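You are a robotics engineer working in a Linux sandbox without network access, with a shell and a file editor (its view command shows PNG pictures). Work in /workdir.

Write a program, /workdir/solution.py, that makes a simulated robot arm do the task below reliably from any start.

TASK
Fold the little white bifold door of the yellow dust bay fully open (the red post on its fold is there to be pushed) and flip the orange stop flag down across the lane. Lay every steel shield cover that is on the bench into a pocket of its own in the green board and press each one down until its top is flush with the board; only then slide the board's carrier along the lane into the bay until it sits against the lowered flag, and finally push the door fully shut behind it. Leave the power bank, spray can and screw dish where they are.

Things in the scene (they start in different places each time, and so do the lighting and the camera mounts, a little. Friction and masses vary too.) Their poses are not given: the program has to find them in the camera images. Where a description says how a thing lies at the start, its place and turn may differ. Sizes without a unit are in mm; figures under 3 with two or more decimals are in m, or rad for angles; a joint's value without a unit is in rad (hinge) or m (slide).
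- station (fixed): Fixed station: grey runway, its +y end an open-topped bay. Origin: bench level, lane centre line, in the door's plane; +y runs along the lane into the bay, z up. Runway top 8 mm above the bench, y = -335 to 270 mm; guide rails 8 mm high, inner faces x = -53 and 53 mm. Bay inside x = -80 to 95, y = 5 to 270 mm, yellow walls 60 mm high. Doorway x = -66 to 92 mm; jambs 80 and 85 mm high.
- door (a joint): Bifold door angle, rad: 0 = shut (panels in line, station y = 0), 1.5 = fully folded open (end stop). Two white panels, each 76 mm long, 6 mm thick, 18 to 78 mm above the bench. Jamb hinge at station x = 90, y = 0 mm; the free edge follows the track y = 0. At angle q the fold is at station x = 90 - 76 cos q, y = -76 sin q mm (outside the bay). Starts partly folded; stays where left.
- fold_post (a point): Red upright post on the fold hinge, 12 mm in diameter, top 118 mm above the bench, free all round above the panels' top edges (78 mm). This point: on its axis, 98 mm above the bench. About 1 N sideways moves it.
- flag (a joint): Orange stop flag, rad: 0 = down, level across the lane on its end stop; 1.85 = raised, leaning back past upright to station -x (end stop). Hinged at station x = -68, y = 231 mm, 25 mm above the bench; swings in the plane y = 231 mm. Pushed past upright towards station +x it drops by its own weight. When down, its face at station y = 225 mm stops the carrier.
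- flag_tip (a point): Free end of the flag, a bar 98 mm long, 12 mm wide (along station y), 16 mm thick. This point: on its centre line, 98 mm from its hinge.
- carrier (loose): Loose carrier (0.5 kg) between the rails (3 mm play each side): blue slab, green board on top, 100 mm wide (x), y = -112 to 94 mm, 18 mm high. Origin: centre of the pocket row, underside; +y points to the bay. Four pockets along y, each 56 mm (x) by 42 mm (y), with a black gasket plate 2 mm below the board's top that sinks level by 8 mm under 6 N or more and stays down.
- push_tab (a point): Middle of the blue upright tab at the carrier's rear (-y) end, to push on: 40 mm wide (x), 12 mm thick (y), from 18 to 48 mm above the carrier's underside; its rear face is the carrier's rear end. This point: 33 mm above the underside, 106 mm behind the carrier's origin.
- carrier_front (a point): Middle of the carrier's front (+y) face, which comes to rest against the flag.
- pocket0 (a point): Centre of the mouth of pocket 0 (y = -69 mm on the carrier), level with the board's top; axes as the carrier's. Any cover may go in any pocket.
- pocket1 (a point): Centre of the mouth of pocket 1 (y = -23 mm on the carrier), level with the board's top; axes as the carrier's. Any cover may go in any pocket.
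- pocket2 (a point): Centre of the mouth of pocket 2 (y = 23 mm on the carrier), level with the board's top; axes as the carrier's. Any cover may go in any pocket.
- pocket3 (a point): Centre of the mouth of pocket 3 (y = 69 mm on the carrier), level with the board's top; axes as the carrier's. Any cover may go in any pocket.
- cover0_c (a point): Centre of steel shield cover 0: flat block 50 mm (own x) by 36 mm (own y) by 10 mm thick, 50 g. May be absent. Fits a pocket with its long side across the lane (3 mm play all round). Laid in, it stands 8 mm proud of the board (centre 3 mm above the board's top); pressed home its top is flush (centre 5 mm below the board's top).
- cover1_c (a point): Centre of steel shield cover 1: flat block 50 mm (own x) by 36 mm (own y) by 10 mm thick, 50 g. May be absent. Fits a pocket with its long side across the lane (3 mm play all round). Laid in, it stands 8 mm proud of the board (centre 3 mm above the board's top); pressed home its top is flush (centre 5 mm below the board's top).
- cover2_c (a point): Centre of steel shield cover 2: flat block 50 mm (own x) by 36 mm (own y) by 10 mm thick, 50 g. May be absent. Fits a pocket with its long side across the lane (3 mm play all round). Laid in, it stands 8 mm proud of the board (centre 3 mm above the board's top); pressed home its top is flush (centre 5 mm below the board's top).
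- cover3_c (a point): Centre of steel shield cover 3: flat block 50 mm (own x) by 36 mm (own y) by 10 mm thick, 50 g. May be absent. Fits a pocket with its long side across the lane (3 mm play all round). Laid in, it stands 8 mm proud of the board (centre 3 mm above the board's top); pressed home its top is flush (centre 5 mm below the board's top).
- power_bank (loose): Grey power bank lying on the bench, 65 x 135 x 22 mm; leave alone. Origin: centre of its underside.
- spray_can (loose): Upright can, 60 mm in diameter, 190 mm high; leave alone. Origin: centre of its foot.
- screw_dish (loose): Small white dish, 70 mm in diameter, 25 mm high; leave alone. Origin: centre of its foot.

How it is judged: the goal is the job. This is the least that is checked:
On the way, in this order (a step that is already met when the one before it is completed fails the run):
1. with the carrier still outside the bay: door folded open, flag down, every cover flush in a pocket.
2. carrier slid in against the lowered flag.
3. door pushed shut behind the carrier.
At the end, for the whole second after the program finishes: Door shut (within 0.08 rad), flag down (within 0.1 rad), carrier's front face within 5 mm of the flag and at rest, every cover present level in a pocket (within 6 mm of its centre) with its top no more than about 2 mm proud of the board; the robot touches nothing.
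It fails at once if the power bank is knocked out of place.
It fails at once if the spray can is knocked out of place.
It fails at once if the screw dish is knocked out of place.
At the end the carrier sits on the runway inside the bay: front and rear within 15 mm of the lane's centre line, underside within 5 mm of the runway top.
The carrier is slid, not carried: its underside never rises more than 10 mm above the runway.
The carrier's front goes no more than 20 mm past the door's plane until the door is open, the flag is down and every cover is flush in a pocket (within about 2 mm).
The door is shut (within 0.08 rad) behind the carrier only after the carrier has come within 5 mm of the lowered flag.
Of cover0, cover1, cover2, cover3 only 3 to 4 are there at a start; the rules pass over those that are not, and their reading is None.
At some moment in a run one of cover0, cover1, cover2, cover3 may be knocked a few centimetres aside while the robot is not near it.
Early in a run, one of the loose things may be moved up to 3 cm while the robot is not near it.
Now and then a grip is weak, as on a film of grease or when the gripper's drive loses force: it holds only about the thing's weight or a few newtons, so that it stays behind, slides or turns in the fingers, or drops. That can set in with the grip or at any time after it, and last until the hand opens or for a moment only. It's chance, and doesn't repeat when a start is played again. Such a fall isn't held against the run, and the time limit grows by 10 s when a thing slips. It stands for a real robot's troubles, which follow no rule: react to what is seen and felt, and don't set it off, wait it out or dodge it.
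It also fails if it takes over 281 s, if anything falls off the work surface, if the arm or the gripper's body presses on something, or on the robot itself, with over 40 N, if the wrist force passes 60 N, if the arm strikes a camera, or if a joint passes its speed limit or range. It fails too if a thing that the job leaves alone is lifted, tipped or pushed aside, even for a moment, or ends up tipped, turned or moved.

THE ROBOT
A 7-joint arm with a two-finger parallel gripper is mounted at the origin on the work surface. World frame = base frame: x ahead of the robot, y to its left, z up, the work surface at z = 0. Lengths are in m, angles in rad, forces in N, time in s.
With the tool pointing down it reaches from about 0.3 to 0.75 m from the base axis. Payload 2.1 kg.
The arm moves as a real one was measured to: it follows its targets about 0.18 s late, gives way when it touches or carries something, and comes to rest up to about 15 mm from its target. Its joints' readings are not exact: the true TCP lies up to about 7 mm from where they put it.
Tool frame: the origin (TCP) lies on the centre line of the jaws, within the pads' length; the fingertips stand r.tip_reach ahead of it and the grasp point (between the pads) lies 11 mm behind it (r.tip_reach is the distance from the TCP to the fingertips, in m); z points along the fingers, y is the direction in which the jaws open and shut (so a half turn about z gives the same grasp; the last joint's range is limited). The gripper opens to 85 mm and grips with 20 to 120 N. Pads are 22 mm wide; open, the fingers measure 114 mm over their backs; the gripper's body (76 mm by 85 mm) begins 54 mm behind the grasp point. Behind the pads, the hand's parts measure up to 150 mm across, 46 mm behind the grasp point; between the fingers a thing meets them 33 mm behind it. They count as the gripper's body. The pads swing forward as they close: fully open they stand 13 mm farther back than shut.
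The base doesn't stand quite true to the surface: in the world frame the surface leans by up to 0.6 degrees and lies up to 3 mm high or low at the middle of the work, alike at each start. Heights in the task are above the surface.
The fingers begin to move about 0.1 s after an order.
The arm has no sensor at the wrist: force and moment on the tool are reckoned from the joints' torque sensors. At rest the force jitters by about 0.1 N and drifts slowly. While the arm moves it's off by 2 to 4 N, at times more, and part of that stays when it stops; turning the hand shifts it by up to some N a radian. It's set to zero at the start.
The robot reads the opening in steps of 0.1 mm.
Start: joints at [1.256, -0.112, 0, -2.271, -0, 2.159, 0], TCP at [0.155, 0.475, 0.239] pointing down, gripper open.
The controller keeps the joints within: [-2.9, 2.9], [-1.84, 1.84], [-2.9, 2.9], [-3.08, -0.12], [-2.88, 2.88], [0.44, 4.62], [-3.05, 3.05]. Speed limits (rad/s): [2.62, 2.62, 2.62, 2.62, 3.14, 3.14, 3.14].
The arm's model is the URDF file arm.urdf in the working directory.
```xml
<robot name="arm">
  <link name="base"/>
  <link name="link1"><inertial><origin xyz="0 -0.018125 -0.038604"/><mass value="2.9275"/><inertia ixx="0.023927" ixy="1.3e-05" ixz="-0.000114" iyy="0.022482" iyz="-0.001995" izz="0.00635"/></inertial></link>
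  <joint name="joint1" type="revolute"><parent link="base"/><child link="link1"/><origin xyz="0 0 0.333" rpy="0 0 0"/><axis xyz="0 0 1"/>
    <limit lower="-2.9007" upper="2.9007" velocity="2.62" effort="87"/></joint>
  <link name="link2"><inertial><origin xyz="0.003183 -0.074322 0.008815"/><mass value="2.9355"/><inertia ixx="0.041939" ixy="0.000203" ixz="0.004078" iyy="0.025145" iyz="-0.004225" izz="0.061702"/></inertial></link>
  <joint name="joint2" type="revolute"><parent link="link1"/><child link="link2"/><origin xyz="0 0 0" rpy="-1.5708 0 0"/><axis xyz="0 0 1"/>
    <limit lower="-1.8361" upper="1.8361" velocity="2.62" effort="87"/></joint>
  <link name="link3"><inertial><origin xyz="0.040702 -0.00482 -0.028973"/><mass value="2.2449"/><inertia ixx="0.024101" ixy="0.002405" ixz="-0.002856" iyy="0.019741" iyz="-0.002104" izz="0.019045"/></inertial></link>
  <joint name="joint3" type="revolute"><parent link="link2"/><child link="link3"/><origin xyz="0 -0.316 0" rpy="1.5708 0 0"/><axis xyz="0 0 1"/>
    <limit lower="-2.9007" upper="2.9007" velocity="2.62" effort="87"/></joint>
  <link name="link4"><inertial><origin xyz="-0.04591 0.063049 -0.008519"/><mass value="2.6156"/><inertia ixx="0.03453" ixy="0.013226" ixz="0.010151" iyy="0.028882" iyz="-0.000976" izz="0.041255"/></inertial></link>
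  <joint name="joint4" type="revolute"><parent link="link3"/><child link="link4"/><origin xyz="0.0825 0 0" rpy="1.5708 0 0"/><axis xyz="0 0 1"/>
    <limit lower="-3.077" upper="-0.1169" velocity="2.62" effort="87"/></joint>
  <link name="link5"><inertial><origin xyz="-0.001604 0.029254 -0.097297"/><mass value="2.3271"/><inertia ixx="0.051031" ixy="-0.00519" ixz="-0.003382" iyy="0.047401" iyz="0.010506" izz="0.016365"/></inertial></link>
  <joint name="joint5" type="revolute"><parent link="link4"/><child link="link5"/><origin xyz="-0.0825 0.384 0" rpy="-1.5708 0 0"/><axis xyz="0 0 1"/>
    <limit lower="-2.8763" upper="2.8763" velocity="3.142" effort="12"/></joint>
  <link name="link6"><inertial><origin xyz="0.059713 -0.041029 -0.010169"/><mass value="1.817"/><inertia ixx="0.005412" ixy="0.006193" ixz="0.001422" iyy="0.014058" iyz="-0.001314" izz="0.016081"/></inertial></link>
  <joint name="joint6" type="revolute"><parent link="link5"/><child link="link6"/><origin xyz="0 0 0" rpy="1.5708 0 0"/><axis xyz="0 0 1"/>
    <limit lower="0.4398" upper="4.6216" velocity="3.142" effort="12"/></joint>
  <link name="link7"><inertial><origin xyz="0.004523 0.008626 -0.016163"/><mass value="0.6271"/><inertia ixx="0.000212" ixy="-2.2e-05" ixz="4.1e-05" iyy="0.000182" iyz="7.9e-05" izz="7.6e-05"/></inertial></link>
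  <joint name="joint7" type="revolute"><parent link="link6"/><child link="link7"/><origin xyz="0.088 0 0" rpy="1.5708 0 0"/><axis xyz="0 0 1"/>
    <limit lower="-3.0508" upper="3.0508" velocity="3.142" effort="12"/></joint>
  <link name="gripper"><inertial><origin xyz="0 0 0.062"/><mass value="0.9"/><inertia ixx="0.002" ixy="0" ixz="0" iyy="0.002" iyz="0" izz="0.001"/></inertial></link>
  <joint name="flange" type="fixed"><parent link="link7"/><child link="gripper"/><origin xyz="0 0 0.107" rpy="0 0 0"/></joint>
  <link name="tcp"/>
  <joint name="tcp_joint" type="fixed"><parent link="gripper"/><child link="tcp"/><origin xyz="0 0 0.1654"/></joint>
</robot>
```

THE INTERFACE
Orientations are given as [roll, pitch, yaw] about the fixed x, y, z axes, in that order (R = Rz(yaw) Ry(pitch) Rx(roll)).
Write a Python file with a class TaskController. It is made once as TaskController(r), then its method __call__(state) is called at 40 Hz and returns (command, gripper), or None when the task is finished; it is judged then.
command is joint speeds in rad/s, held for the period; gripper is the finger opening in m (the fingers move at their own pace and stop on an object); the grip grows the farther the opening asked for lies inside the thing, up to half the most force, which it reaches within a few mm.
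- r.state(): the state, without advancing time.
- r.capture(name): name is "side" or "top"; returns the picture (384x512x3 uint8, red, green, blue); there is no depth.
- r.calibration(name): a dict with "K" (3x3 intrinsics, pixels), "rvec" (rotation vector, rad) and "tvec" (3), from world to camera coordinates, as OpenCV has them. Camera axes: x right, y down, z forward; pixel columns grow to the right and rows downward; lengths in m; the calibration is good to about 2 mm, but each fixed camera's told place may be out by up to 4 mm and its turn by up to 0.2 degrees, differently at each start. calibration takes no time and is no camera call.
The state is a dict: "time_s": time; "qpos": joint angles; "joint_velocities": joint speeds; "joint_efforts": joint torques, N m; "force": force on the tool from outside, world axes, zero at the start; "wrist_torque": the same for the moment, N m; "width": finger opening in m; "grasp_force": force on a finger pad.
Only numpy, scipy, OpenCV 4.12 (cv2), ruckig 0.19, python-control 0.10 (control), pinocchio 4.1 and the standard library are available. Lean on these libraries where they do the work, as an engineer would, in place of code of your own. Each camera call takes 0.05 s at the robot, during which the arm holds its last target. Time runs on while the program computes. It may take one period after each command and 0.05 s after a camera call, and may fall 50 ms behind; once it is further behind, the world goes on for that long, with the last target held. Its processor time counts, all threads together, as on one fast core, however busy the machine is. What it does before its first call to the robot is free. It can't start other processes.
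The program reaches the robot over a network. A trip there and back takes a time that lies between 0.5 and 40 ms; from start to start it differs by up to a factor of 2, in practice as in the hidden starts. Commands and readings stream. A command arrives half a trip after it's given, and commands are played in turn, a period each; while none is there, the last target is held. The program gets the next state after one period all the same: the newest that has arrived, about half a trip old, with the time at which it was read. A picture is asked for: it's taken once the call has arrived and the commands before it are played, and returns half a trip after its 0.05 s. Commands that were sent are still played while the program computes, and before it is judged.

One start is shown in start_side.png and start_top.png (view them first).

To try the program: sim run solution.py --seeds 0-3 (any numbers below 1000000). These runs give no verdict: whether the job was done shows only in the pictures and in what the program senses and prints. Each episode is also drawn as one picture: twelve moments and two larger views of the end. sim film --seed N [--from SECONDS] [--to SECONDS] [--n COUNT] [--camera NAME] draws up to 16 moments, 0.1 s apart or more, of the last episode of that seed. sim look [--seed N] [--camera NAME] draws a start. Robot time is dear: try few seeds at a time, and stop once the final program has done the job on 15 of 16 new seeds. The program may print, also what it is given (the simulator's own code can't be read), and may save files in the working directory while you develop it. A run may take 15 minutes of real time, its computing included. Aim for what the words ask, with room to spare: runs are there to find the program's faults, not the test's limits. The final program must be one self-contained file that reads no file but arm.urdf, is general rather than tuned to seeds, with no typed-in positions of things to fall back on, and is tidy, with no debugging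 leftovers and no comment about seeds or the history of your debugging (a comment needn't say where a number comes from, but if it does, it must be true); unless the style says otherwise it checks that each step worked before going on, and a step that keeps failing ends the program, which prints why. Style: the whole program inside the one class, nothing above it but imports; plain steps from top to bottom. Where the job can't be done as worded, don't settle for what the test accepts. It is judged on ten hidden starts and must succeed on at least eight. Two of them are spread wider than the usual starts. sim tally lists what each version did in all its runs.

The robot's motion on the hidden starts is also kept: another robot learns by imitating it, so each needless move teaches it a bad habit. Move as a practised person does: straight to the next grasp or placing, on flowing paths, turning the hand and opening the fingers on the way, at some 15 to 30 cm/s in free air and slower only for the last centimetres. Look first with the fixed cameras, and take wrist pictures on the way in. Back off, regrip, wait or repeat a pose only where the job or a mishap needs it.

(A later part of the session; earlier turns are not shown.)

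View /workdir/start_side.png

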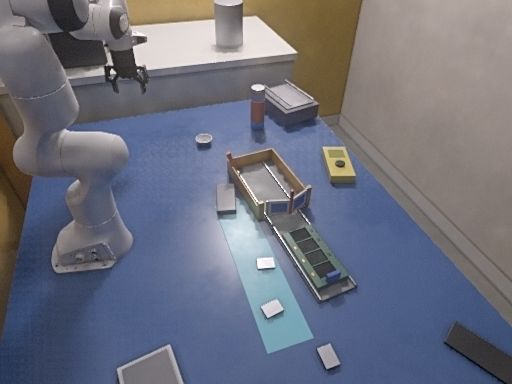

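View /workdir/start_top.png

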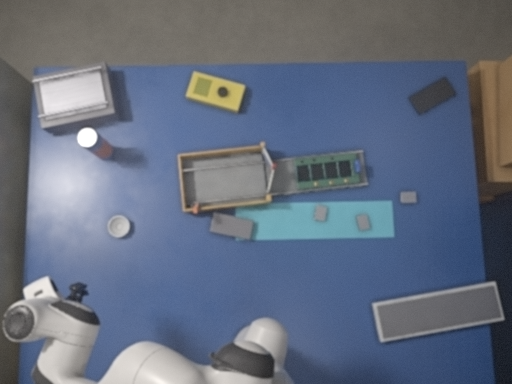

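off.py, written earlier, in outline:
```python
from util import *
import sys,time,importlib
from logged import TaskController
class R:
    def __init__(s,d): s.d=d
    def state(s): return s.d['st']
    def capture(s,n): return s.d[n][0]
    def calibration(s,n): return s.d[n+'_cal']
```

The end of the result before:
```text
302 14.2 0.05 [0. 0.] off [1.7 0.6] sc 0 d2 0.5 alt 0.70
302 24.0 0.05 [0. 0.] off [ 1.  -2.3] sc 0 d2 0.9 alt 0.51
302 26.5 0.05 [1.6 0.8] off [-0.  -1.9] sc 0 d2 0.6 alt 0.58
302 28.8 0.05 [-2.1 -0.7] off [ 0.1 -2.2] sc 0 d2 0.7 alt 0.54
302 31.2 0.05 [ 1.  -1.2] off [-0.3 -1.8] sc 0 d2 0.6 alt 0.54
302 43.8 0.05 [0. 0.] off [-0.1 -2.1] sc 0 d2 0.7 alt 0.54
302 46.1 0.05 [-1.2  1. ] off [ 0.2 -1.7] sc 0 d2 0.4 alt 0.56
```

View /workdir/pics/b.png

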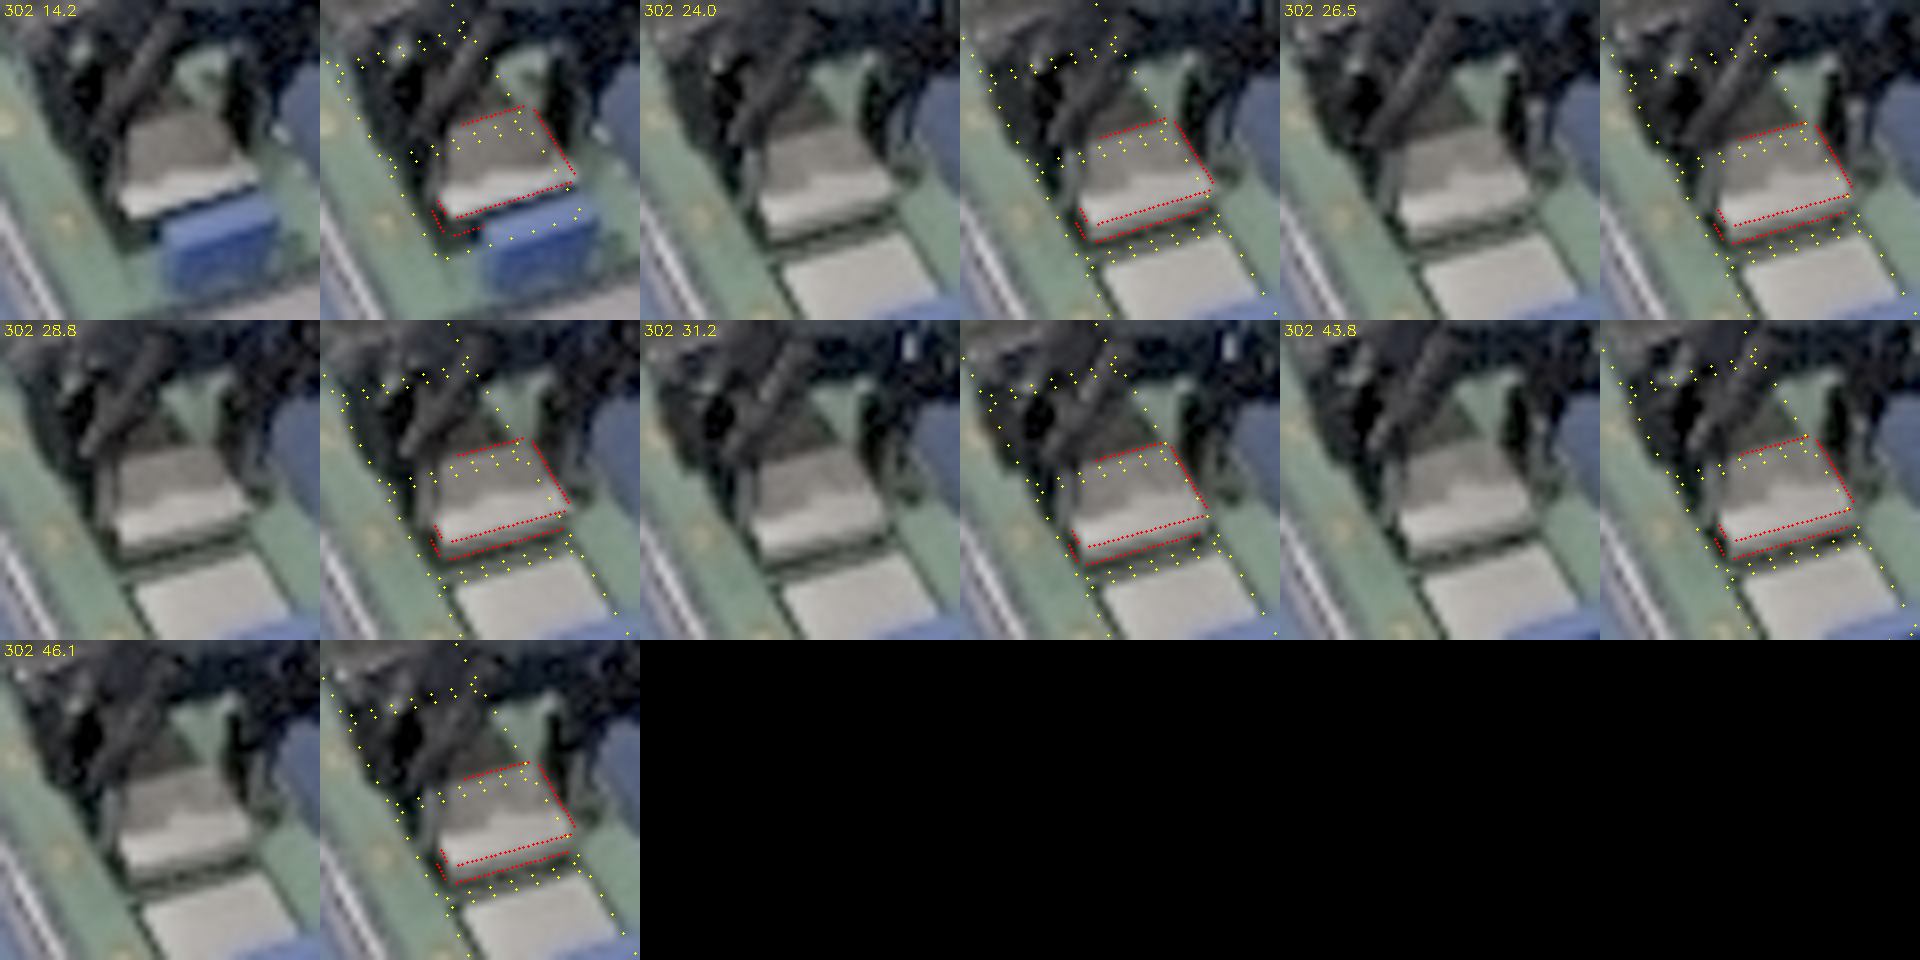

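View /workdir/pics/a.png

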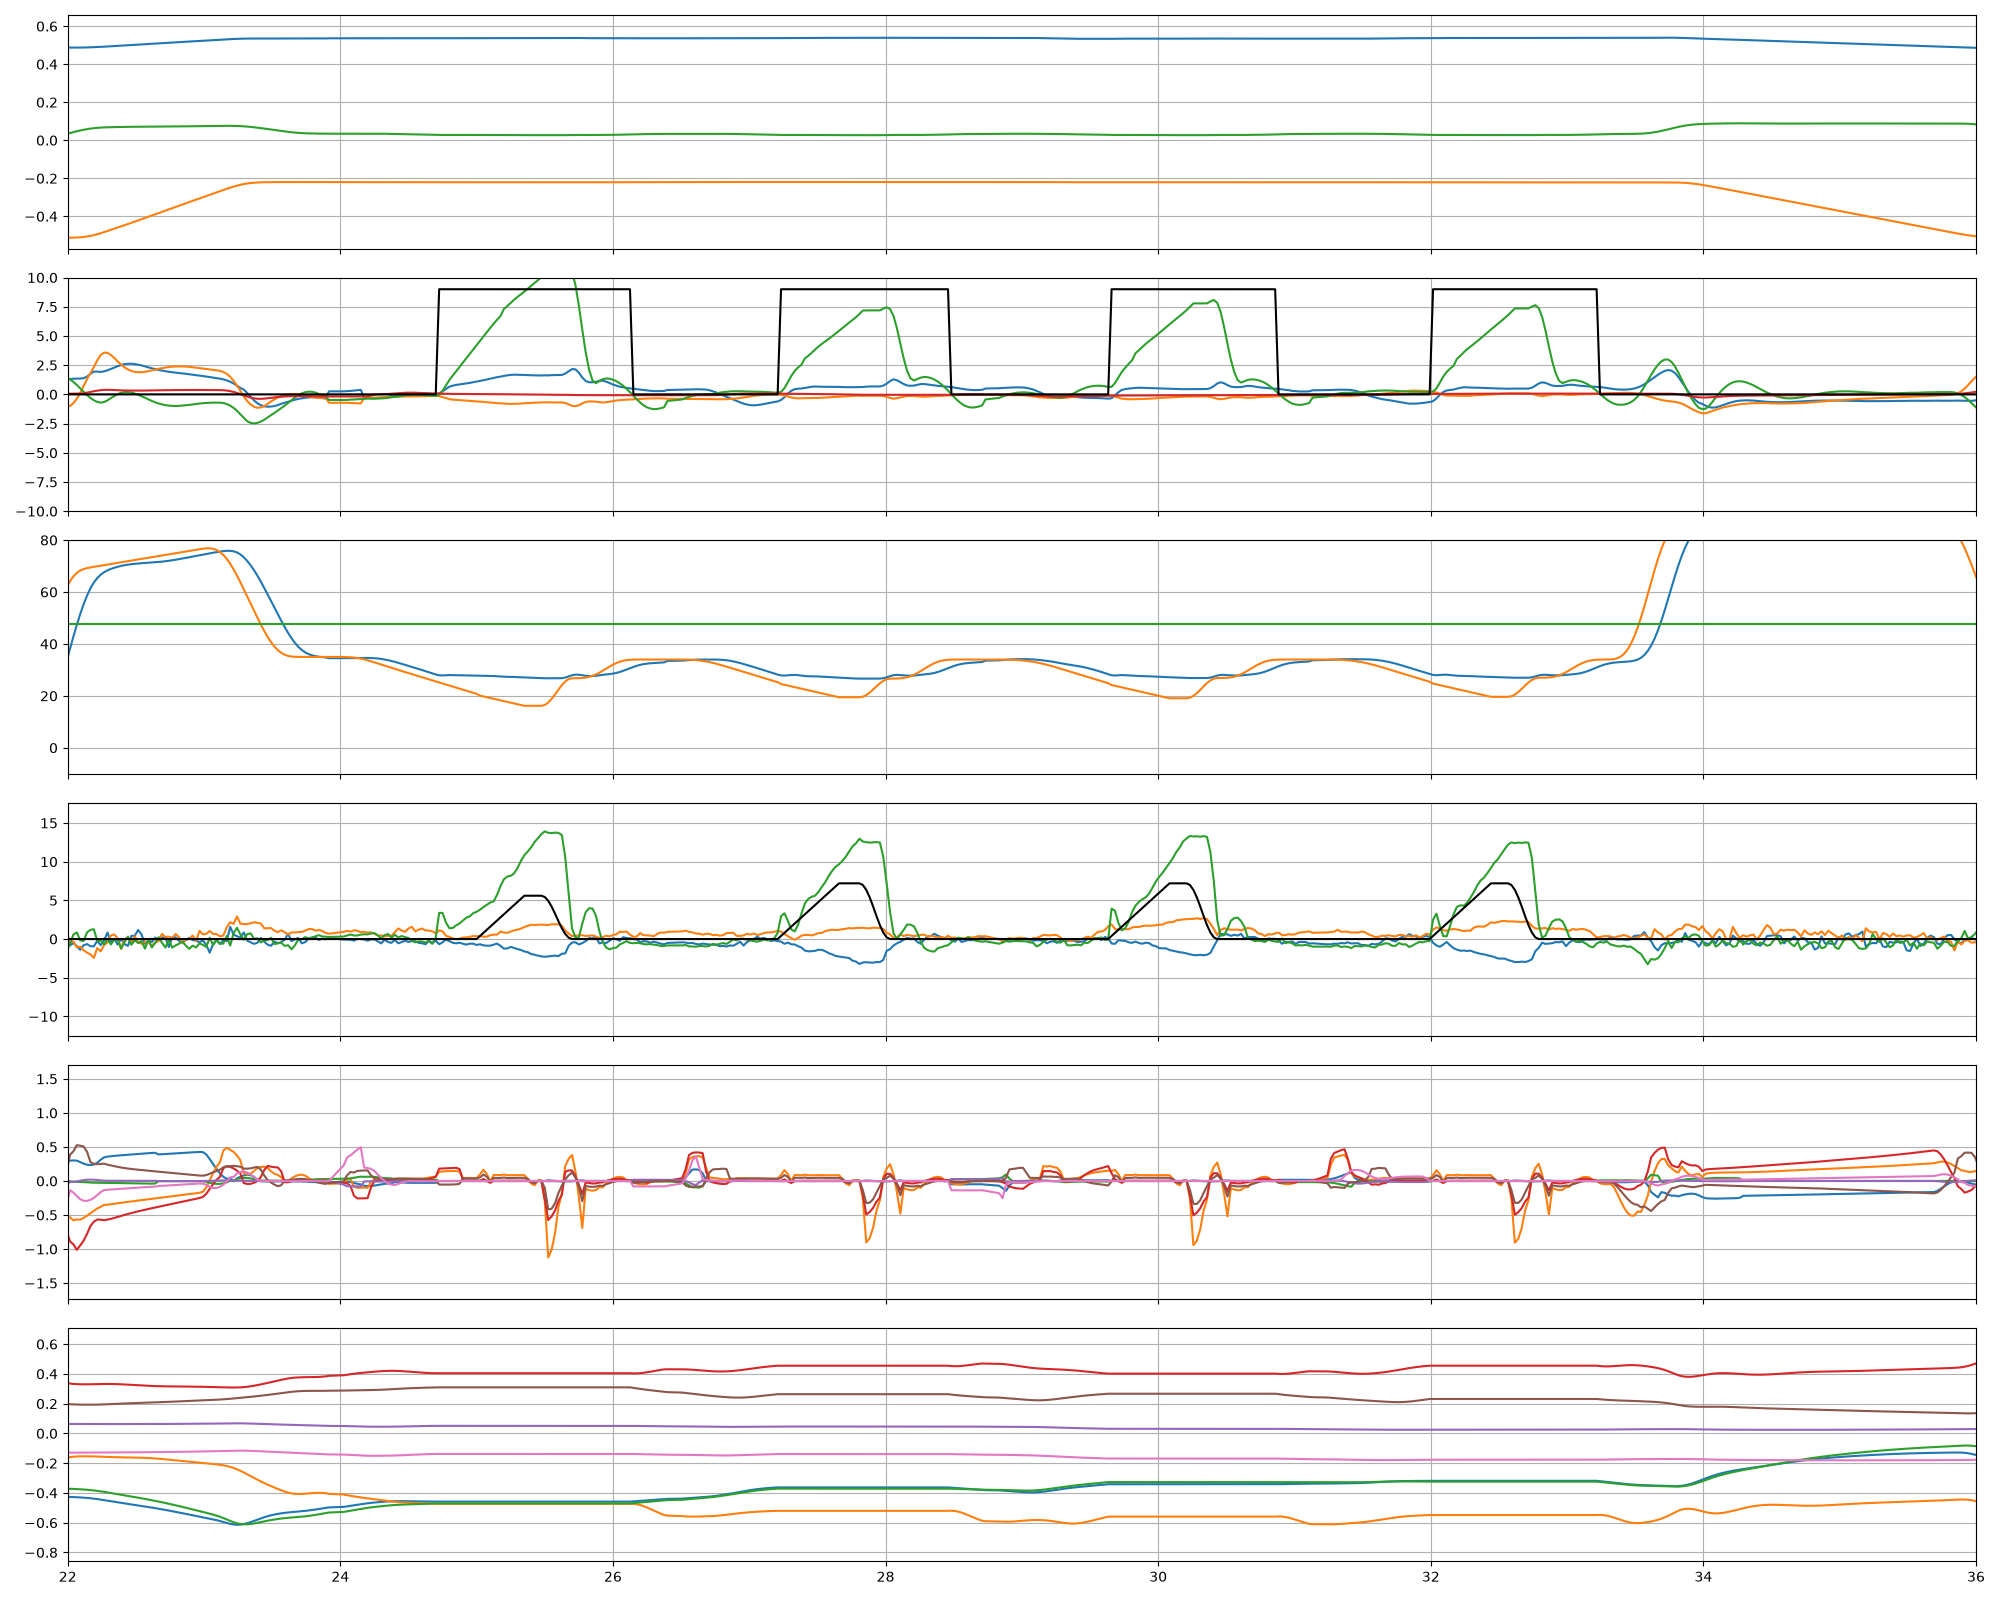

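```bash
cd /workdir && cat car.py; cat > trk.py <<'EOF'
from off import *
def start(D):
    P=D['pics'];d={'st':P[0][2],P[0][0]:[P[0][1]],P[1][0]:[P[1][1]],'side_cal':D['cal']['side'],'top_cal':D['cal']['top']}
    c=TaskController(R(d));c.survey();return c,d
if __name__=='__main__':
  for s in sys.argv[1:]:
    D=pickle.load(open(f'data/run{s}.pkl','rb'));c,d=start(D);c0=c.carrier.copy();print(s,c0,[ (h['carrier']-c0)*1e3 for h in D['H']][:3])
    pt=[n[0] for n in D['N'] if n[1]=='press']
    for n,im,st in D['pics'][2:]:
        if n!='side':continue
        d['side']=[im];d['st']=st;c.look('side');c.filled=D['filled'][:sum(t<=st['time_s']+.1 for t in pt)];c.carrier=c0
        marks=c.marks[c.visible('side',c.world(c0,c.marks))]
        for k in c.filled: marks = marks[(np.abs(marks[:, 0]) > 0.033) | (np.abs(marks[:, 1] - c.POCKET_Y[k]) > 0.027)]
        def like(p):
            now=c.contrast('side','shade',marks,p,.002);return now@marks[:,5]/np.linalg.norm(now,axis=1)/np.linalg.norm(marks[:,5])
        if len(marks)<5:continue
        b=like(c0[None])[0];p,a=c.best_pose(like,c0,(.0025,.0025,.02),(2,14,1))
        print('  %.1f'%st['time_s'],len(marks),'%.2f %.2f'%(b,a),((p-c0)*1e3).round(1),c.filled)
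EOF
python3 trk.py 302
```

```text
from held import *
import re
src=open('solution.py').read()
def variant(subs):
    s=src
    for a,b in subs: assert a in s,a; s=s.replace(a,b)
    ns={};exec(s,ns);return ns['TaskController']
if __name__=='__main__':
 for subs in ([],[('self.marks))]','self.marks), 0.002)]')],[('self.marks))]','self.marks), 0.002)]'),('"side", "shade", marks','"side", "light", marks')]):
  T=variant(subs);print(subs)
  for s in (2,3,4,5,6,7):
    D=pickle.load(open(f'data/run{s}.pkl','rb'));p=D['pics'];d={'st':p[0][2],'side':[p[0][1]],'top':[p[1][1]],'side_cal':D['cal']['side'],'top_cal':D['cal']['top']}
    c=T(R(d));c.survey();c0=c.carrier.copy();o=[];N=[];c.note=lambda *a:N.append(a)
    for n,im,st in p[2:-2]:
        if n!='side':continue
        d['st']=st;d['side']=[im];t=st['time_s'];k=sum(1 for x in D['N'] if x[1]=='press' and x[0]<t)
        if k==len(D['filled']):break
        c.filled=D['filled'][:k];c.offset=min(D['L'],key=lambda l:abs(l['time_s']-t))['off'];c.carrier=c0.copy();c.look('side');c.follow_carrier()
        x=N[-1];pk=c.POCKET_Y[D['filled'][k]];o.append('%d:%.2f(%.1f,%.1f)'%(x[1],x[3],(x[4][0]-pk*x[4][2])*1e3,x[4][1]*1e3))
    print(s,*o)
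302 [ 0.536 -0.196  0.009] [array([0., 0., 0.]), array([  0.801,  -2.337, -27.5  ]), array([  0.801,  -2.337, -27.5  ])]
  8.0 1200 0.99 0.99 [0. 0. 0.] []
  14.2 283 0.88 0.90 [ 0.  -0.6 -3.8] []
  18.3 173 0.96 0.96 [ 0.  -0.2  1.2] [0]
  24.0 151 0.47 0.68 [-1.1 -2.4 -8.8] [0]
  26.5 148 0.59 0.61 [ -1.3 -25.5  -2.5] [0]
  28.8 160 0.58 0.74 [  0.2  -1.9 -18.8] [0]
  31.2 148 0.57 0.62 [-1.1 -2.  -3.8] [0]
  43.8 148 0.64 0.65 [ 1.6  0.3 -5. ] [0]
  46.1 151 0.61 0.61 [0.3 0.  2.5] [0]
```

```bash
cd /workdir && cat > trk2.py <<'EOF'
from trk import *
import glob
out=[]
for s in (2,3,4,5,6,7,101,302,135,129):
    D=pickle.load(open(f'data/run{s}.pkl','rb'));c,d=start(D);c0=c.carrier.copy()
    pt=[n[0] for n in D['N'] if n[1]=='press' and abs(n[3])<.0035];ts=[n[0] for n in D['N'] if n[1]=='slide']+[1e9]
    hov={h['pic'] for h in D['H']};o=[]
    for i,(n,im,st) in list(enumerate(D['pics']))[2:]:
        if n!='side' or st['time_s']>ts[0]:continue
        d['side']=[im];d['st']=st;c.offset=min(D['L'],key=lambda l:abs(l['time_s']-st['time_s']))['off'];c.look('side');c.filled=D['filled'][:sum(t<=st['time_s']+.1 for t in pt)]
        r=[]
        for sh in (0,.006,.015,-.025):
            g=c0+[0,sh,0]
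            marks=c.marks[c.visible('side',c.world(g,c.marks))]
            for k in c.filled: marks = marks[(np.abs(marks[:, 0]) > 0.033) | (np.abs(marks[:, 1] - c.POCKET_Y[k]) > 0.027)]
            def like(p):
                now=c.contrast('side','shade',marks,p,.002);return now@marks[:,5]/np.linalg.norm(now,axis=1)/np.linalg.norm(marks[:,5])
            if len(marks)<40:r.append('few');continue
            b=like(g[None])[0];p,a=c.best_pose(like,g,(.0025,.0025,.02),(2,14,1))
            e=np.abs(c.pose(p,0,.046)[:2]-c.pose(c0,0,.046)[:2]).max()
            r.append('%4d %.2f>%.2f e%4.1f'%(len(marks),b,a,e*1e3))
        print(s,'%5.1f'%st['time_s'],'H' if i in hov else ' ',' | '.join(r))
EOF
python3 trk2.py
```

```text
2   8.0   1200 0.92>0.92 e 0.0 | 1200 0.16>0.92 e 0.2 | 1200 0.43>0.92 e 0.1 | 1200 0.28>0.92 e 0.1
2  11.2   1200 0.98>0.98 e 0.0 | 1200 0.21>0.98 e 0.0 | 1200 0.43>0.98 e 0.1 | 1200 0.31>0.98 e 0.1
2  17.2 H  315 0.81>0.84 e 0.6 |  316 -0.11>0.87 e 0.7 |  246 0.29>0.89 e 0.5 |  411 -0.10>0.71 e 2.2
2  21.5    207 0.90>0.90 e 0.2 |  205 -0.03>0.91 e 0.1 |  147 0.18>0.89 e 0.3 |  165 -0.23>0.89 e 0.3
2  27.2 H  196 0.87>0.87 e 0.0 |  177 -0.08>0.89 e 0.5 |  184 0.03>0.88 e 0.7 |  334 0.13>0.68 e 0.1
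2  31.3    180 0.84>0.84 e 0.7 |  189 0.12>0.82 e 0.5 |  175 0.08>0.83 e 0.4 |  200 -0.25>0.85 e 1.3
2  36.4 H  348 0.90>0.91 e 0.5 |  347 0.48>0.92 e 0.4 |  353 0.43>0.92 e 0.5 |  367 0.33>0.91 e 0.7
2  40.6    283 0.91>0.92 e 1.0 |  284 0.35>0.92 e 1.1 |  295 0.33>0.92 e 0.8 |  266 0.07>0.92 e 0.9
2  47.0 H  303 0.83>0.84 e 1.0 |  297 0.32>0.84 e 1.2 |  293 0.31>0.84 e 0.9 |  347 0.14>0.83 e 0.7
2  50.9    239 0.84>0.87 e 1.1 |  235 0.11>0.87 e 0.7 |  235 0.18>0.87 e 0.9 |  242 -0.20>0.87 e 0.9
3   8.1   1200 0.99>0.99 e 0.0 | 1200 0.38>0.99 e 0.1 | 1200 0.47>0.99 e 0.1 | 1200 0.51>0.99 e 0.0
3  14.6 H  381 0.79>0.80 e 0.8 |  358 0.21>0.81 e 0.9 |  295 0.33>0.83 e 0.8 |  464 0.35>0.66 e 1.1
3  18.6    215 0.93>0.93 e 0.1 |  234 0.35>0.93 e 0.2 |  243 0.25>0.94 e 0.2 |  247 0.35>0.93 e 0.0
3  23.8 H  182 0.90>0.91 e 0.8 |  159 -0.00>0.92 e 1.8 |  162 -0.26>0.93 e 0.2 |  292 0.34>0.74 e 1.3
3  27.8    147 0.91>0.92 e 1.0 |  159 0.16>0.92 e 0.4 |  180 -0.20>0.92 e 0.2 |  148 0.09>0.93 e 2.4
3  34.2 H  174 0.88>0.90 e 2.4 |  159 0.23>0.91 e 1.5 |  148 -0.33>0.93 e 2.0 |  281 0.22>0.80 e 0.6
3  38.3    138 0.93>0.94 e 2.5 |  138 0.16>0.94 e 2.2 |  138 -0.28>0.94 e 2.6 |  161 0.06>0.94 e 0.7
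3  42.9 H  210 0.89>0.91 e 0.8 |  174 0.05>0.91 e 1.6 |  166 -0.30>0.92 e 1.4 |  317 0.33>0.79 e 0.9
3  46.8    141 0.95>0.97 e 1.4 |  140 0.15>0.97 e 1.7 |  139 -0.28>0.97 e 1.8 |  146 -0.01>0.96 e 1.4
4   7.5   1200 0.99>0.99 e 0.0 | 1200 0.42>0.99 e 0.1 | 1200 0.41>0.99 e 0.1 | 1200 0.35>0.99 e 0.1
4  13.6 H  522 0.94>0.95 e 0.2 |  480 0.17>0.95 e 0.1 |  428 0.03>0.96 e 1.3 |  643 0.14>0.85 e 1.1
4  17.8    384 0.96>0.97 e 1.7 |  369 0.40>0.97 e 1.8 |  338 0.08>0.98 e 0.2 |  386 0.07>0.97 e 1.1
4  23.4 H  463 0.92>0.94 e 0.6 |  447 0.26>0.94 e 0.6 |  439 -0.01>0.93 e 0.5 |  614 0.21>0.81 e 1.0
4  27.4    403 0.96>0.97 e 0.1 |  391 0.38>0.97 e 1.8 |  387 0.08>0.97 e 0.2 |  436 0.11>0.97 e 1.1
4  33.7 H  513 0.83>0.87 e 1.3 |  488 0.31>0.88 e 1.0 |  488 0.06>0.88 e 1.3 |  632 0.17>0.75 e 1.5
4  37.7    456 0.96>0.98 e 1.7 |  442 0.39>0.98 e 1.4 |  428 0.02>0.98 e 1.6 |  458 0.10>0.98 e 1.5
5   7.9   1200 0.99>0.99 e 0.0 | 1200 0.27>0.99 e 0.1 | 1200 0.42>0.99 e 0.0 | 1200 0.45>0.99 e 0.1
5  14.3 H  289 0.86>0.86 e 0.3 |  276 -0.15>0.89 e 0.3 |  275 0.06>0.91 e 0.2 |  446 0.28>0.76 e 0.1
5  18.5    220 0.93>0.93 e 0.3 |  228 -0.03>0.92 e 0.4 |  181 0.02>0.91 e 0.2 |  190 0.25>0.92 e 0.3
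5  23.2 H  195 0.81>0.82 e 0.7 |  172 -0.13>0.88 e 1.9 |  166 -0.14>0.89 e 2.3 |  336 0.32>0.67 e 0.3
5  27.2    190 0.85>0.88 e 0.2 |  169 -0.04>0.89 e 2.5 |  209 -0.05>0.88 e 1.1 |  202 0.04>0.88 e 0.3
5  31.9 H  261 0.82>0.83 e 0.2 |  233 -0.08>0.84 e 0.4 |  214 -0.19>0.86 e 0.2 |  395 0.26>0.73 e 0.4
5  36.0    214 0.82>0.88 e 1.9 |  202 -0.01>0.90 e 1.4 |  201 -0.09>0.90 e 1.9 |  258 0.04>0.89 e 1.2
5  41.7 H  331 0.82>0.85 e 0.8 |  321 0.25>0.85 e 0.7 |  304 0.27>0.84 e 0.8 |  384 0.13>0.83 e 1.1
5  45.6    246 0.82>0.86 e 1.2 |  239 0.02>0.86 e 1.4 |  232 -0.04>0.86 e 1.4 |  257 0.01>0.87 e 1.2
6   8.2   1200 0.97>0.97 e 0.0 | 1200 0.35>0.97 e 0.1 | 1200 0.37>0.97 e 0.1 | 1200 0.38>0.97 e 0.0
6  15.2 H  517 0.92>0.92 e 0.0 |  476 0.22>0.93 e 0.3 |  424 -0.05>0.95 e 0.9 |  622 0.30>0.85 e 0.5
6  19.2    360 0.93>0.94 e 0.7 |  353 0.41>0.94 e 1.2 |  327 0.07>0.94 e 0.9 |  367 0.22>0.94 e 0.2
6  25.1 H  478 0.85>0.86 e 0.6 |  445 0.26>0.87 e 0.9 |  412 0.02>0.90 e 2.0 |  619 0.24>0.73 e 0.5
6  29.0    381 0.91>0.93 e 0.7 |  369 0.40>0.93 e 0.5 |  364 0.06>0.93 e 0.7 |  404 0.24>0.93 e 0.5
6  35.2 H  503 0.88>0.89 e 0.6 |  465 0.12>0.89 e 0.6 |  461 0.00>0.89 e 0.7 |  623 0.28>0.75 e 0.9
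6  39.0    418 0.94>0.95 e 1.3 |  405 0.43>0.95 e 1.3 |  397 0.05>0.95 e 1.2 |  425 0.19>0.95 e 1.3
7   8.2   1200 0.98>0.98 e 0.2 | 1200 0.44>0.98 e 0.1 | 1200 0.41>0.98 e 0.3 | 1200 0.44>0.98 e 0.2
7  14.4 H  328 0.86>0.87 e 0.5 |  332 0.05>0.88 e 0.4 |  265 -0.01>0.87 e 0.5 |  426 0.08>0.76 e 2.5
7  18.5    169 0.91>0.91 e 0.6 |  150 0.41>0.91 e 0.1 |  129 0.13>0.91 e 0.3 |  140 -0.06>0.90 e 0.3
7  23.7 H  214 0.85>0.86 e 0.9 |  201 0.23>0.86 e 1.3 |  189 -0.29>0.88 e 2.0 |  348 0.26>0.70 e 1.2
7  27.6    168 0.97>0.97 e 0.8 |  165 0.28>0.97 e 0.8 |  149 -0.29>0.97 e 1.8 |  184 -0.04>0.97 e 0.1
7  34.0 H  251 0.87>0.89 e 0.5 |  234 0.16>0.89 e 0.7 |  235 -0.36>0.89 e 0.8 |  391 0.24>0.79 e 0.9
7  37.9    191 0.97>0.97 e 0.1 |  184 0.30>0.97 e 0.6 |  173 -0.24>0.97 e 1.8 |  223 -0.01>0.97 e 0.6
7  45.1 H  299 0.90>0.91 e 0.3 |  265 0.11>0.91 e 0.3 |  263 -0.28>0.91 e 0.3 |  388 0.26>0.83 e 0.6
7  49.1    215 0.98>0.98 e 0.4 |  212 0.36>0.98 e 0.4 |  203 -0.22>0.98 e 0.3 |  218 -0.06>0.98 e 0.6
101   7.9   1200 0.99>0.99 e 0.0 | 1200 0.40>0.99 e 0.1 | 1200 0.51>0.99 e 0.1 | 1200 0.50>0.99 e 0.0
101  14.6 H  233 0.80>0.85 e 1.7 |  211 0.16>0.86 e 1.8 |  194 0.44>0.87 e 1.1 |  382 0.37>0.75 e 1.7
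101  18.7    128 0.99>0.99 e 0.2 |  152 0.35>0.99 e 0.3 |  178 0.22>0.99 e 0.2 |  174 0.44>0.96 e 0.1
101  22.7    881 0.96>0.96 e 0.1 |  881 0.45>0.96 e 0.1 |  873 0.54>0.96 e 0.1 |  881 0.52>0.96 e 0.1
101  27.6 H  130 0.83>0.84 e 0.9 |  103 -0.32>0.89 e 0.2 |   95 -0.00>0.96 e 0.2 |  271 0.41>0.71 e 0.1
101  31.7    119 0.97>0.98 e 0.2 |  108 0.21>0.97 e 0.3 |  106 -0.13>0.98 e 0.3 |  136 0.14>0.98 e 0.2
101  36.9    407 0.97>0.98 e 0.3 |  423 0.56>0.97 e 0.3 |  444 0.44>0.97 e 0.4 |  418 0.45>0.98 e 0.2
101  39.8    684 0.97>0.98 e 0.3 |  684 0.48>0.98 e 0.3 |  684 0.48>0.98 e 0.4 |  684 0.49>0.98 e 0.4
101  45.3 H  300 0.95>0.96 e 0.2 |  302 0.60>0.96 e 0.3 |  307 0.54>0.96 e 0.2 |  340 0.52>0.93 e 0.3
101  49.3    216 0.96>0.98 e 0.7 |  220 0.58>0.97 e 0.7 |  210 0.38>0.97 e 0.8 |  209 0.40>0.98 e 0.6
101  54.1    245 0.92>0.96 e 1.0 |  251 0.43>0.95 e 1.2 |  254 0.29>0.95 e 1.2 |  166 -0.02>0.98 e 0.9
101  57.0    451 0.95>0.97 e 0.8 |  451 0.55>0.97 e 0.8 |  451 0.38>0.97 e 0.8 |  451 0.33>0.97 e 0.8
101  64.2 H  241 0.87>0.90 e 0.6 |  212 -0.20>0.89 e 0.7 |  212 -0.11>0.86 e 0.6 |  379 0.24>0.79 e 0.9
302   8.0   1200 0.99>0.99 e 0.0 | 1200 0.36>0.99 e 0.1 | 1200 0.50>0.99 e 0.0 | 1200 0.52>0.99 e 0.1
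302  14.2 H  289 0.87>0.89 e 0.6 |  269 -0.09>0.92 e 0.7 |  253 0.28>0.93 e 0.6 |  431 0.33>0.78 e 0.8
302  18.3    176 0.96>0.96 e 0.2 |  188 0.14>0.96 e 0.3 |  196 0.42>0.96 e 0.2 |  181 0.64>0.97 e 0.2
302  24.0 H  149 0.49>0.68 e 2.4 |  135 -0.07>0.74 e 2.3 |  141 0.10>0.77 e 2.0 |  292 0.49>0.63 e 2.2
302  26.5 H  152 0.58>0.60 e25.5 |  136 -0.08>0.68 e 0.2 |  141 0.12>0.76 e 0.7 |  289 0.47>0.55 e 1.7
302  28.8 H  161 0.55>0.73 e 2.3 |  143 -0.15>0.76 e 2.3 |  131 0.11>0.78 e 2.2 |  295 0.49>0.70 e 1.7
302  31.2 H  152 0.57>0.62 e 1.9 |  136 -0.10>0.66 e 1.5 |  140 0.10>0.77 e 0.7 |  291 0.47>0.49 e 2.2
302  39.2   few | few | few | few
302  43.8 H  150 0.65>0.66 e 1.8 |  133 -0.03>0.78 e 0.4 |  154 0.10>0.84 e 0.5 |  283 0.46>0.53 e 0.3
302  46.1 H  150 0.61>0.62 e 1.8 |  134 -0.08>0.74 e 0.4 |  142 0.11>0.77 e 0.3 |  292 0.48>0.55 e 0.8
135   8.0   1200 0.99>0.99 e 0.0 | 1200 0.26>0.99 e 0.1 | 1200 0.32>0.99 e 0.1 | 1200 0.32>0.99 e 0.0
135  14.2    838 0.99>0.99 e 0.0 |  807 0.22>0.99 e 0.2 |  757 0.25>0.99 e 0.2 |  954 0.30>0.99 e 0.1
135  18.7 H  353 0.86>0.86 e 0.0 |  341 -0.04>0.86 e 0.2 |  338 -0.17>0.87 e 0.2 |  528 0.34>0.78 e 0.1
135  22.8    283 0.95>0.96 e 0.3 |  288 0.24>0.95 e 0.2 |  252 0.08>0.96 e 0.1 |  312 0.42>0.96 e 0.3
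135  28.8 H  230 0.91>0.92 e 0.9 |  218 -0.08>0.94 e 0.3 |  231 -0.05>0.94 e 0.4 |  362 0.35>0.80 e 0.9
135  31.1 H  222 0.83>0.85 e 3.0 |  205 -0.03>0.90 e 0.6 |  214 0.07>0.91 e 1.1 |  362 0.31>0.57 e 0.9
135  35.2    248 0.88>0.89 e 0.5 |  235 0.10>0.87 e 0.4 |  264 0.06>0.88 e 0.3 |  252 0.45>0.90 e 1.4
135  40.2    617 0.84>0.85 e 0.4 |  594 0.27>0.84 e 0.3 |  547 0.23>0.83 e 0.4 |  659 0.30>0.85 e 0.3
135  42.4    706 0.92>0.92 e 0.3 |  706 0.41>0.92 e 0.3 |  706 0.42>0.92 e 0.3 |  706 0.35>0.92 e 0.3
135  48.0 H  411 0.90>0.91 e 0.2 |  410 0.36>0.91 e 0.2 |  407 0.24>0.92 e 0.1 |  436 0.37>0.90 e 0.2
135  52.0    347 0.90>0.91 e 0.3 |  352 0.32>0.91 e 0.2 |  339 0.13>0.90 e 0.2 |  346 0.40>0.90 e 0.1
135  57.8    306 0.94>0.94 e 0.4 |  291 0.17>0.94 e 0.5 |  286 -0.03>0.94 e 0.6 |  371 0.38>0.80 e 0.7
135  62.5 H  326 0.87>0.87 e 0.2 |  320 0.05>0.88 e 0.3 |  303 -0.05>0.88 e 0.1 |  437 0.28>0.75 e 0.3
129   8.2   1200 0.99>0.99 e 0.0 | 1200 0.42>0.99 e 0.0 | 1200 0.49>0.99 e 0.1 | 1200 0.41>0.99 e 0.1
129  17.1    802 0.79>0.80 e 0.8 |  791 0.40>0.79 e 0.7 |  779 0.26>0.79 e 0.7 |  853 0.40>0.80 e 0.5
129  19.7   1200 0.86>0.86 e 0.3 | 1200 0.39>0.86 e 0.3 | 1200 0.32>0.86 e 0.2 | 1200 0.42>0.86 e 0.2
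129  25.2    170 0.92>0.93 e 0.9 |  194 0.34>0.94 e 0.9 |  213 0.45>0.94 e 1.1 |  205 0.37>0.96 e 0.5
129  34.2    735 0.84>0.85 e 0.4 |  721 0.23>0.84 e 0.3 |  689 0.52>0.84 e 0.3 |  815 0.36>0.86 e 0.4
129  36.6    884 0.86>0.87 e 0.5 |  884 0.30>0.87 e 0.4 |  884 0.47>0.87 e 0.3 |  884 0.37>0.87 e 0.4
129  42.0    129 0.85>0.94 e 1.4 |  124 0.19>0.95 e 1.3 |  151 0.19>0.96 e 1.1 |  133 0.09>0.93 e 1.3
129  52.1    666 0.79>0.80 e 0.4 |  648 0.48>0.80 e 0.4 |  621 0.03>0.79 e 0.5 |  686 0.40>0.81 e 0.5
129  54.2    686 0.80>0.81 e 0.5 |  686 0.49>0.81 e 0.6 |  686 0.09>0.81 e 0.5 |  686 0.41>0.81 e 0.5
129  59.6    134 0.76>0.89 e 2.1 |  118 -0.13>0.92 e 2.2 |  117 0.08>0.92 e 2.1 |  187 -0.04>0.90 e 2.2
129  70.1    457 0.58>0.68 e 1.8 |  457 0.12>0.68 e 1.9 |  457 0.15>0.68 e 1.7 |  457 0.17>0.68 e 1.9
129  72.1    457 0.55>0.66 e 1.9 |  457 0.11>0.66 e 2.1 |  457 0.12>0.66 e 2.0 |  457 0.18>0.66 e 1.9
```

```bash
cd /workdir && cat > cop.py <<'EOF'
from off import *
for s in sys.argv[1:]:
    D=pickle.load(open(f'data/run{s}.pkl','rb'));L=D['L'];t=np.array([l['time_s'] for l in L]);F=np.array([l['force'] for l in L]);M=np.array([l['wrist_torque'] for l in L]);ic=np.array([l['ic'] for l in L])
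    A=[n for n in D['N'] if n[1]=='aim']
    for n in D['N']:
        if n[1]!='lay':continue
        i=np.searchsorted(t,n[0]);j=np.searchsorted(t,max(a[0] for a in A if a[0]<n[0]));k=j+np.argmax(ic[j+12:])+12
        o=[]
        for b in (slice(j,j+2),slice(k-8,k-3)):
          df=F[i-3:i+1].mean(0)-F[b].mean(0);dm=M[i-3:i+1].mean(0)-M[b].mean(0)
          o+=[df.round(1),(np.array([-dm[1],dm[0]])/df[2]*1e3).round(0)]
        print(s,'%.1f'%n[0],'sunk %.1f depth %.1f'%((n[2][2]-n[3][2])*1e3,n[3][2]*1e3),*o)
EOF
python3 cop.py 302 135 120 104 3 4 5 6 7 8 9
```

```text
302 15.6 sunk 4.0 depth -5.9 [-0.9  1.9 13.4] [-86.  43.] [-1.1  2.  13.2] [-85.  43.]
302 25.5 sunk 1.0 depth -2.2 [-2.1  0.8 12.9] [-38.  27.] [-1.7  0.6 13.6] [-40.  24.]
302 27.8 sunk 1.2 depth -2.4 [-2.6  0.4 13.3] [-32.  17.] [-3.1  0.7 12.7] [-29.  18.]
302 30.2 sunk 1.1 depth -2.1 [-1.7  2.7 13.2] [-40.   0.] [-1.8  2.1 12.9] [-40.   6.]
302 32.6 sunk 1.1 depth -2.0 [-2.   1.4 12.8] [-38.   8.] [-3.   2.  12.5] [-29.   4.]
302 45.1 sunk 1.1 depth -2.1 [-3.4  1.9 13.3] [-24.  -1.] [-1.8  1.1 13. ] [-41.   9.]
302 47.5 sunk 1.2 depth -2.4 [-3.6  2.5 13.6] [-25.  -3.] [-3.2  1.7 12.8] [-30.   8.]
135 20.1 sunk 2.9 depth -4.8 [-2.2  2.6 12.9] [-86.  38.] [-2.3  1.9 13.2] [-84.  38.]
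135 30.1 sunk 0.2 depth -0.4 [-1.8  1.1 10.4] [-51.   9.] [-1.1  0.4 10. ] [-53.  10.]
135 32.6 sunk 2.7 depth -4.9 [-4.4  0.4 15.1] [-105.   28.] [-4.   2.4 14.6] [-109.   27.]
135 49.4 sunk 3.0 depth -5.2 [-4.4  1.1 13.6] [-95.   9.] [-4.7  1.8 13.1] [-97.   9.]
135 63.9 sunk 2.6 depth -4.7 [-2.8  1.9 13.9] [-91.  37.] [-3.3  1.  13.8] [-91.  38.]
120 19.6 sunk 2.8 depth -4.4 [-1.9  2.  13.1] [-57.  48.] [-2.7  2.5 12. ] [-68.  47.]
120 32.7 sunk 2.6 depth -4.4 [-2.7  2.7 13.4] [-92.  45.] [-3.1  2.7 14.4] [-82.  47.]
120 47.5 sunk 3.1 depth -4.7 [-3.2  1.5 13.8] [-96.  48.] [-3.5  2.2 13.5] [-101.   49.]
120 61.1 sunk 2.6 depth -5.2 [-3.3  0.6 13. ] [-78.  10.] [-3.8  1.2 13.9] [-71.   8.]
104 35.1 sunk 3.0 depth -5.2 [-3.4  2.1 13.7] [-104.   37.] [-2.9  1.2 14.2] [-98.  32.]
104 51.0 sunk 2.7 depth -5.1 [ 0.5 -0.3  9.8] [-30.  -1.] [ 0.2 -1.6  9.6] [-31.  -1.]
104 83.0 sunk 0.9 depth -3.6 [-2.2 -0.7 11.4] [-94.  13.] [-2.2 -0.1 11.6] [-93.  11.]
104 116.8 sunk 3.0 depth -4.8 [-3.  -0.9 13.4] [-83.   4.] [-3.5 -0.3 12.6] [-92.  10.]
3 16.0 sunk 4.5 depth -6.7 [-2.6  1.5 14.9] [-81.  40.] [-2.8  1.6 14. ] [-87.  40.]
3 25.1 sunk 3.1 depth -4.8 [-4.5  1.8 14.9] [-103.   25.] [-4.1  1.4 14.3] [-106.   23.]
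3 35.5 sunk 2.8 depth -4.5 [-4.2 -0.5 14.6] [-101.    8.] [-4.7 -0.4 14.5] [-104.    9.]
3 44.2 sunk 1.2 depth -4.0 [-4.2  0.8 12.2] [-105.   10.] [-4.2  1.2 12. ] [-107.   11.]
4 15.1 sunk 3.0 depth -5.7 [-2.2 -0.6 12.7] [-77.   7.] [-2.2 -0.5 12.8] [-76.   8.]
4 24.7 sunk 2.3 depth -4.1 [-2.1  1.1 12.4] [-82.  24.] [-2.1  0.7 12.9] [-76.  16.]
4 35.0 sunk 3.1 depth -4.2 [-2.6 -0.2 12.3] [-80.   6.] [-2.2 -0.1 12. ] [-78.   9.]
5 15.7 sunk 4.0 depth -7.2 [-0.4 -0.2  8.5] [-50.  -7.] [ 0.6 -0.   7.6] [ 6. 15.]
5 24.6 sunk 3.3 depth -5.2 [-3.3  0.9 12.9] [-93.  25.] [-3.4  2.3 12.8] [-93.  62.]
5 33.3 sunk 2.6 depth -4.1 [-0.7  1.1 12.8] [-35.  25.] [-0.6  1.3 12. ] [-23.  39.]
5 43.1 sunk 1.0 depth -2.9 [-1.5 -0.1  9. ] [-49. -16.] [-0.9  0.4  9. ] [-29.   4.]
6 16.7 sunk 0.0 depth -5.9 [-0.8  0.1  8.9] [-62.  14.] [-0.9 -0.   8.9] [-49.   2.]
6 26.4 sunk 2.0 depth -3.6 [-4.2  0.5 14.2] [-120.   22.] [-4.5  0.1 14.8] [-111.   13.]
6 36.5 sunk 1.6 depth -3.2 [-3.2  0.5 13.9] [-96.  13.] [-3.5  0.3 13.4] [-107.   14.]
7 15.9 sunk 3.9 depth -6.5 [-3.7  3.1 14.9] [-104.   42.] [-4.9  2.4 15.4] [-111.   37.]
7 25.1 sunk 3.1 depth -4.8 [-2.8 -0.7 16.5] [-87.  10.] [-2.8 -0.8 15.8] [-88.   6.]
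7 35.3 sunk 3.4 depth -4.5 [-4.6 -0.3 14.4] [-110.    1.] [-5.  -0.7 14.8] [-110.    1.]
7 46.4 sunk 3.8 depth -4.4 [-2.8  1.  12.6] [-84.  20.] [-3.6  0.6 12.6] [-92.  16.]
8 20.9 sunk 3.6 depth -5.8 [-2.6  0.5 12.8] [-77.  30.] [-2.   1.  12.9] [-77.  29.]
8 38.8 sunk 0.7 depth 0.7 [-0.5  1.1  8.8] [-13.  15.] [-0.9  0.6  8.7] [-13.  17.]
8 42.3 sunk 5.6 depth -6.3 [-2.9  0.9 13. ] [-39.  19.] [-3.3  0.9 13.9] [-40.  13.]
8 53.0 sunk 4.8 depth -5.3 [-2.6  0.8 13.7] [-90.  25.] [-3.   1.7 13.7] [-91.  23.]
8 66.0 sunk 4.4 depth -5.2 [-3.3  0.5 13.1] [-58.   4.] [-2.7  0.5 12.9] [-57.   3.]
9 21.1 sunk 3.3 depth -6.6 [-1.8  0.6 12.4] [-55.  17.] [-0.9  0.1 12.2] [-58.  20.]
9 59.2 sunk 5.2 depth -6.1 [-1.1  1.5 12.2] [-82.  36.] [-1.6  0.4 11.5] [-83.  43.]
9 72.0 sunk 3.6 depth -6.3 [-3.8  1.5 12. ] [-46.  18.] [-2.5  1.7 11.5] [-49.  17.]
```

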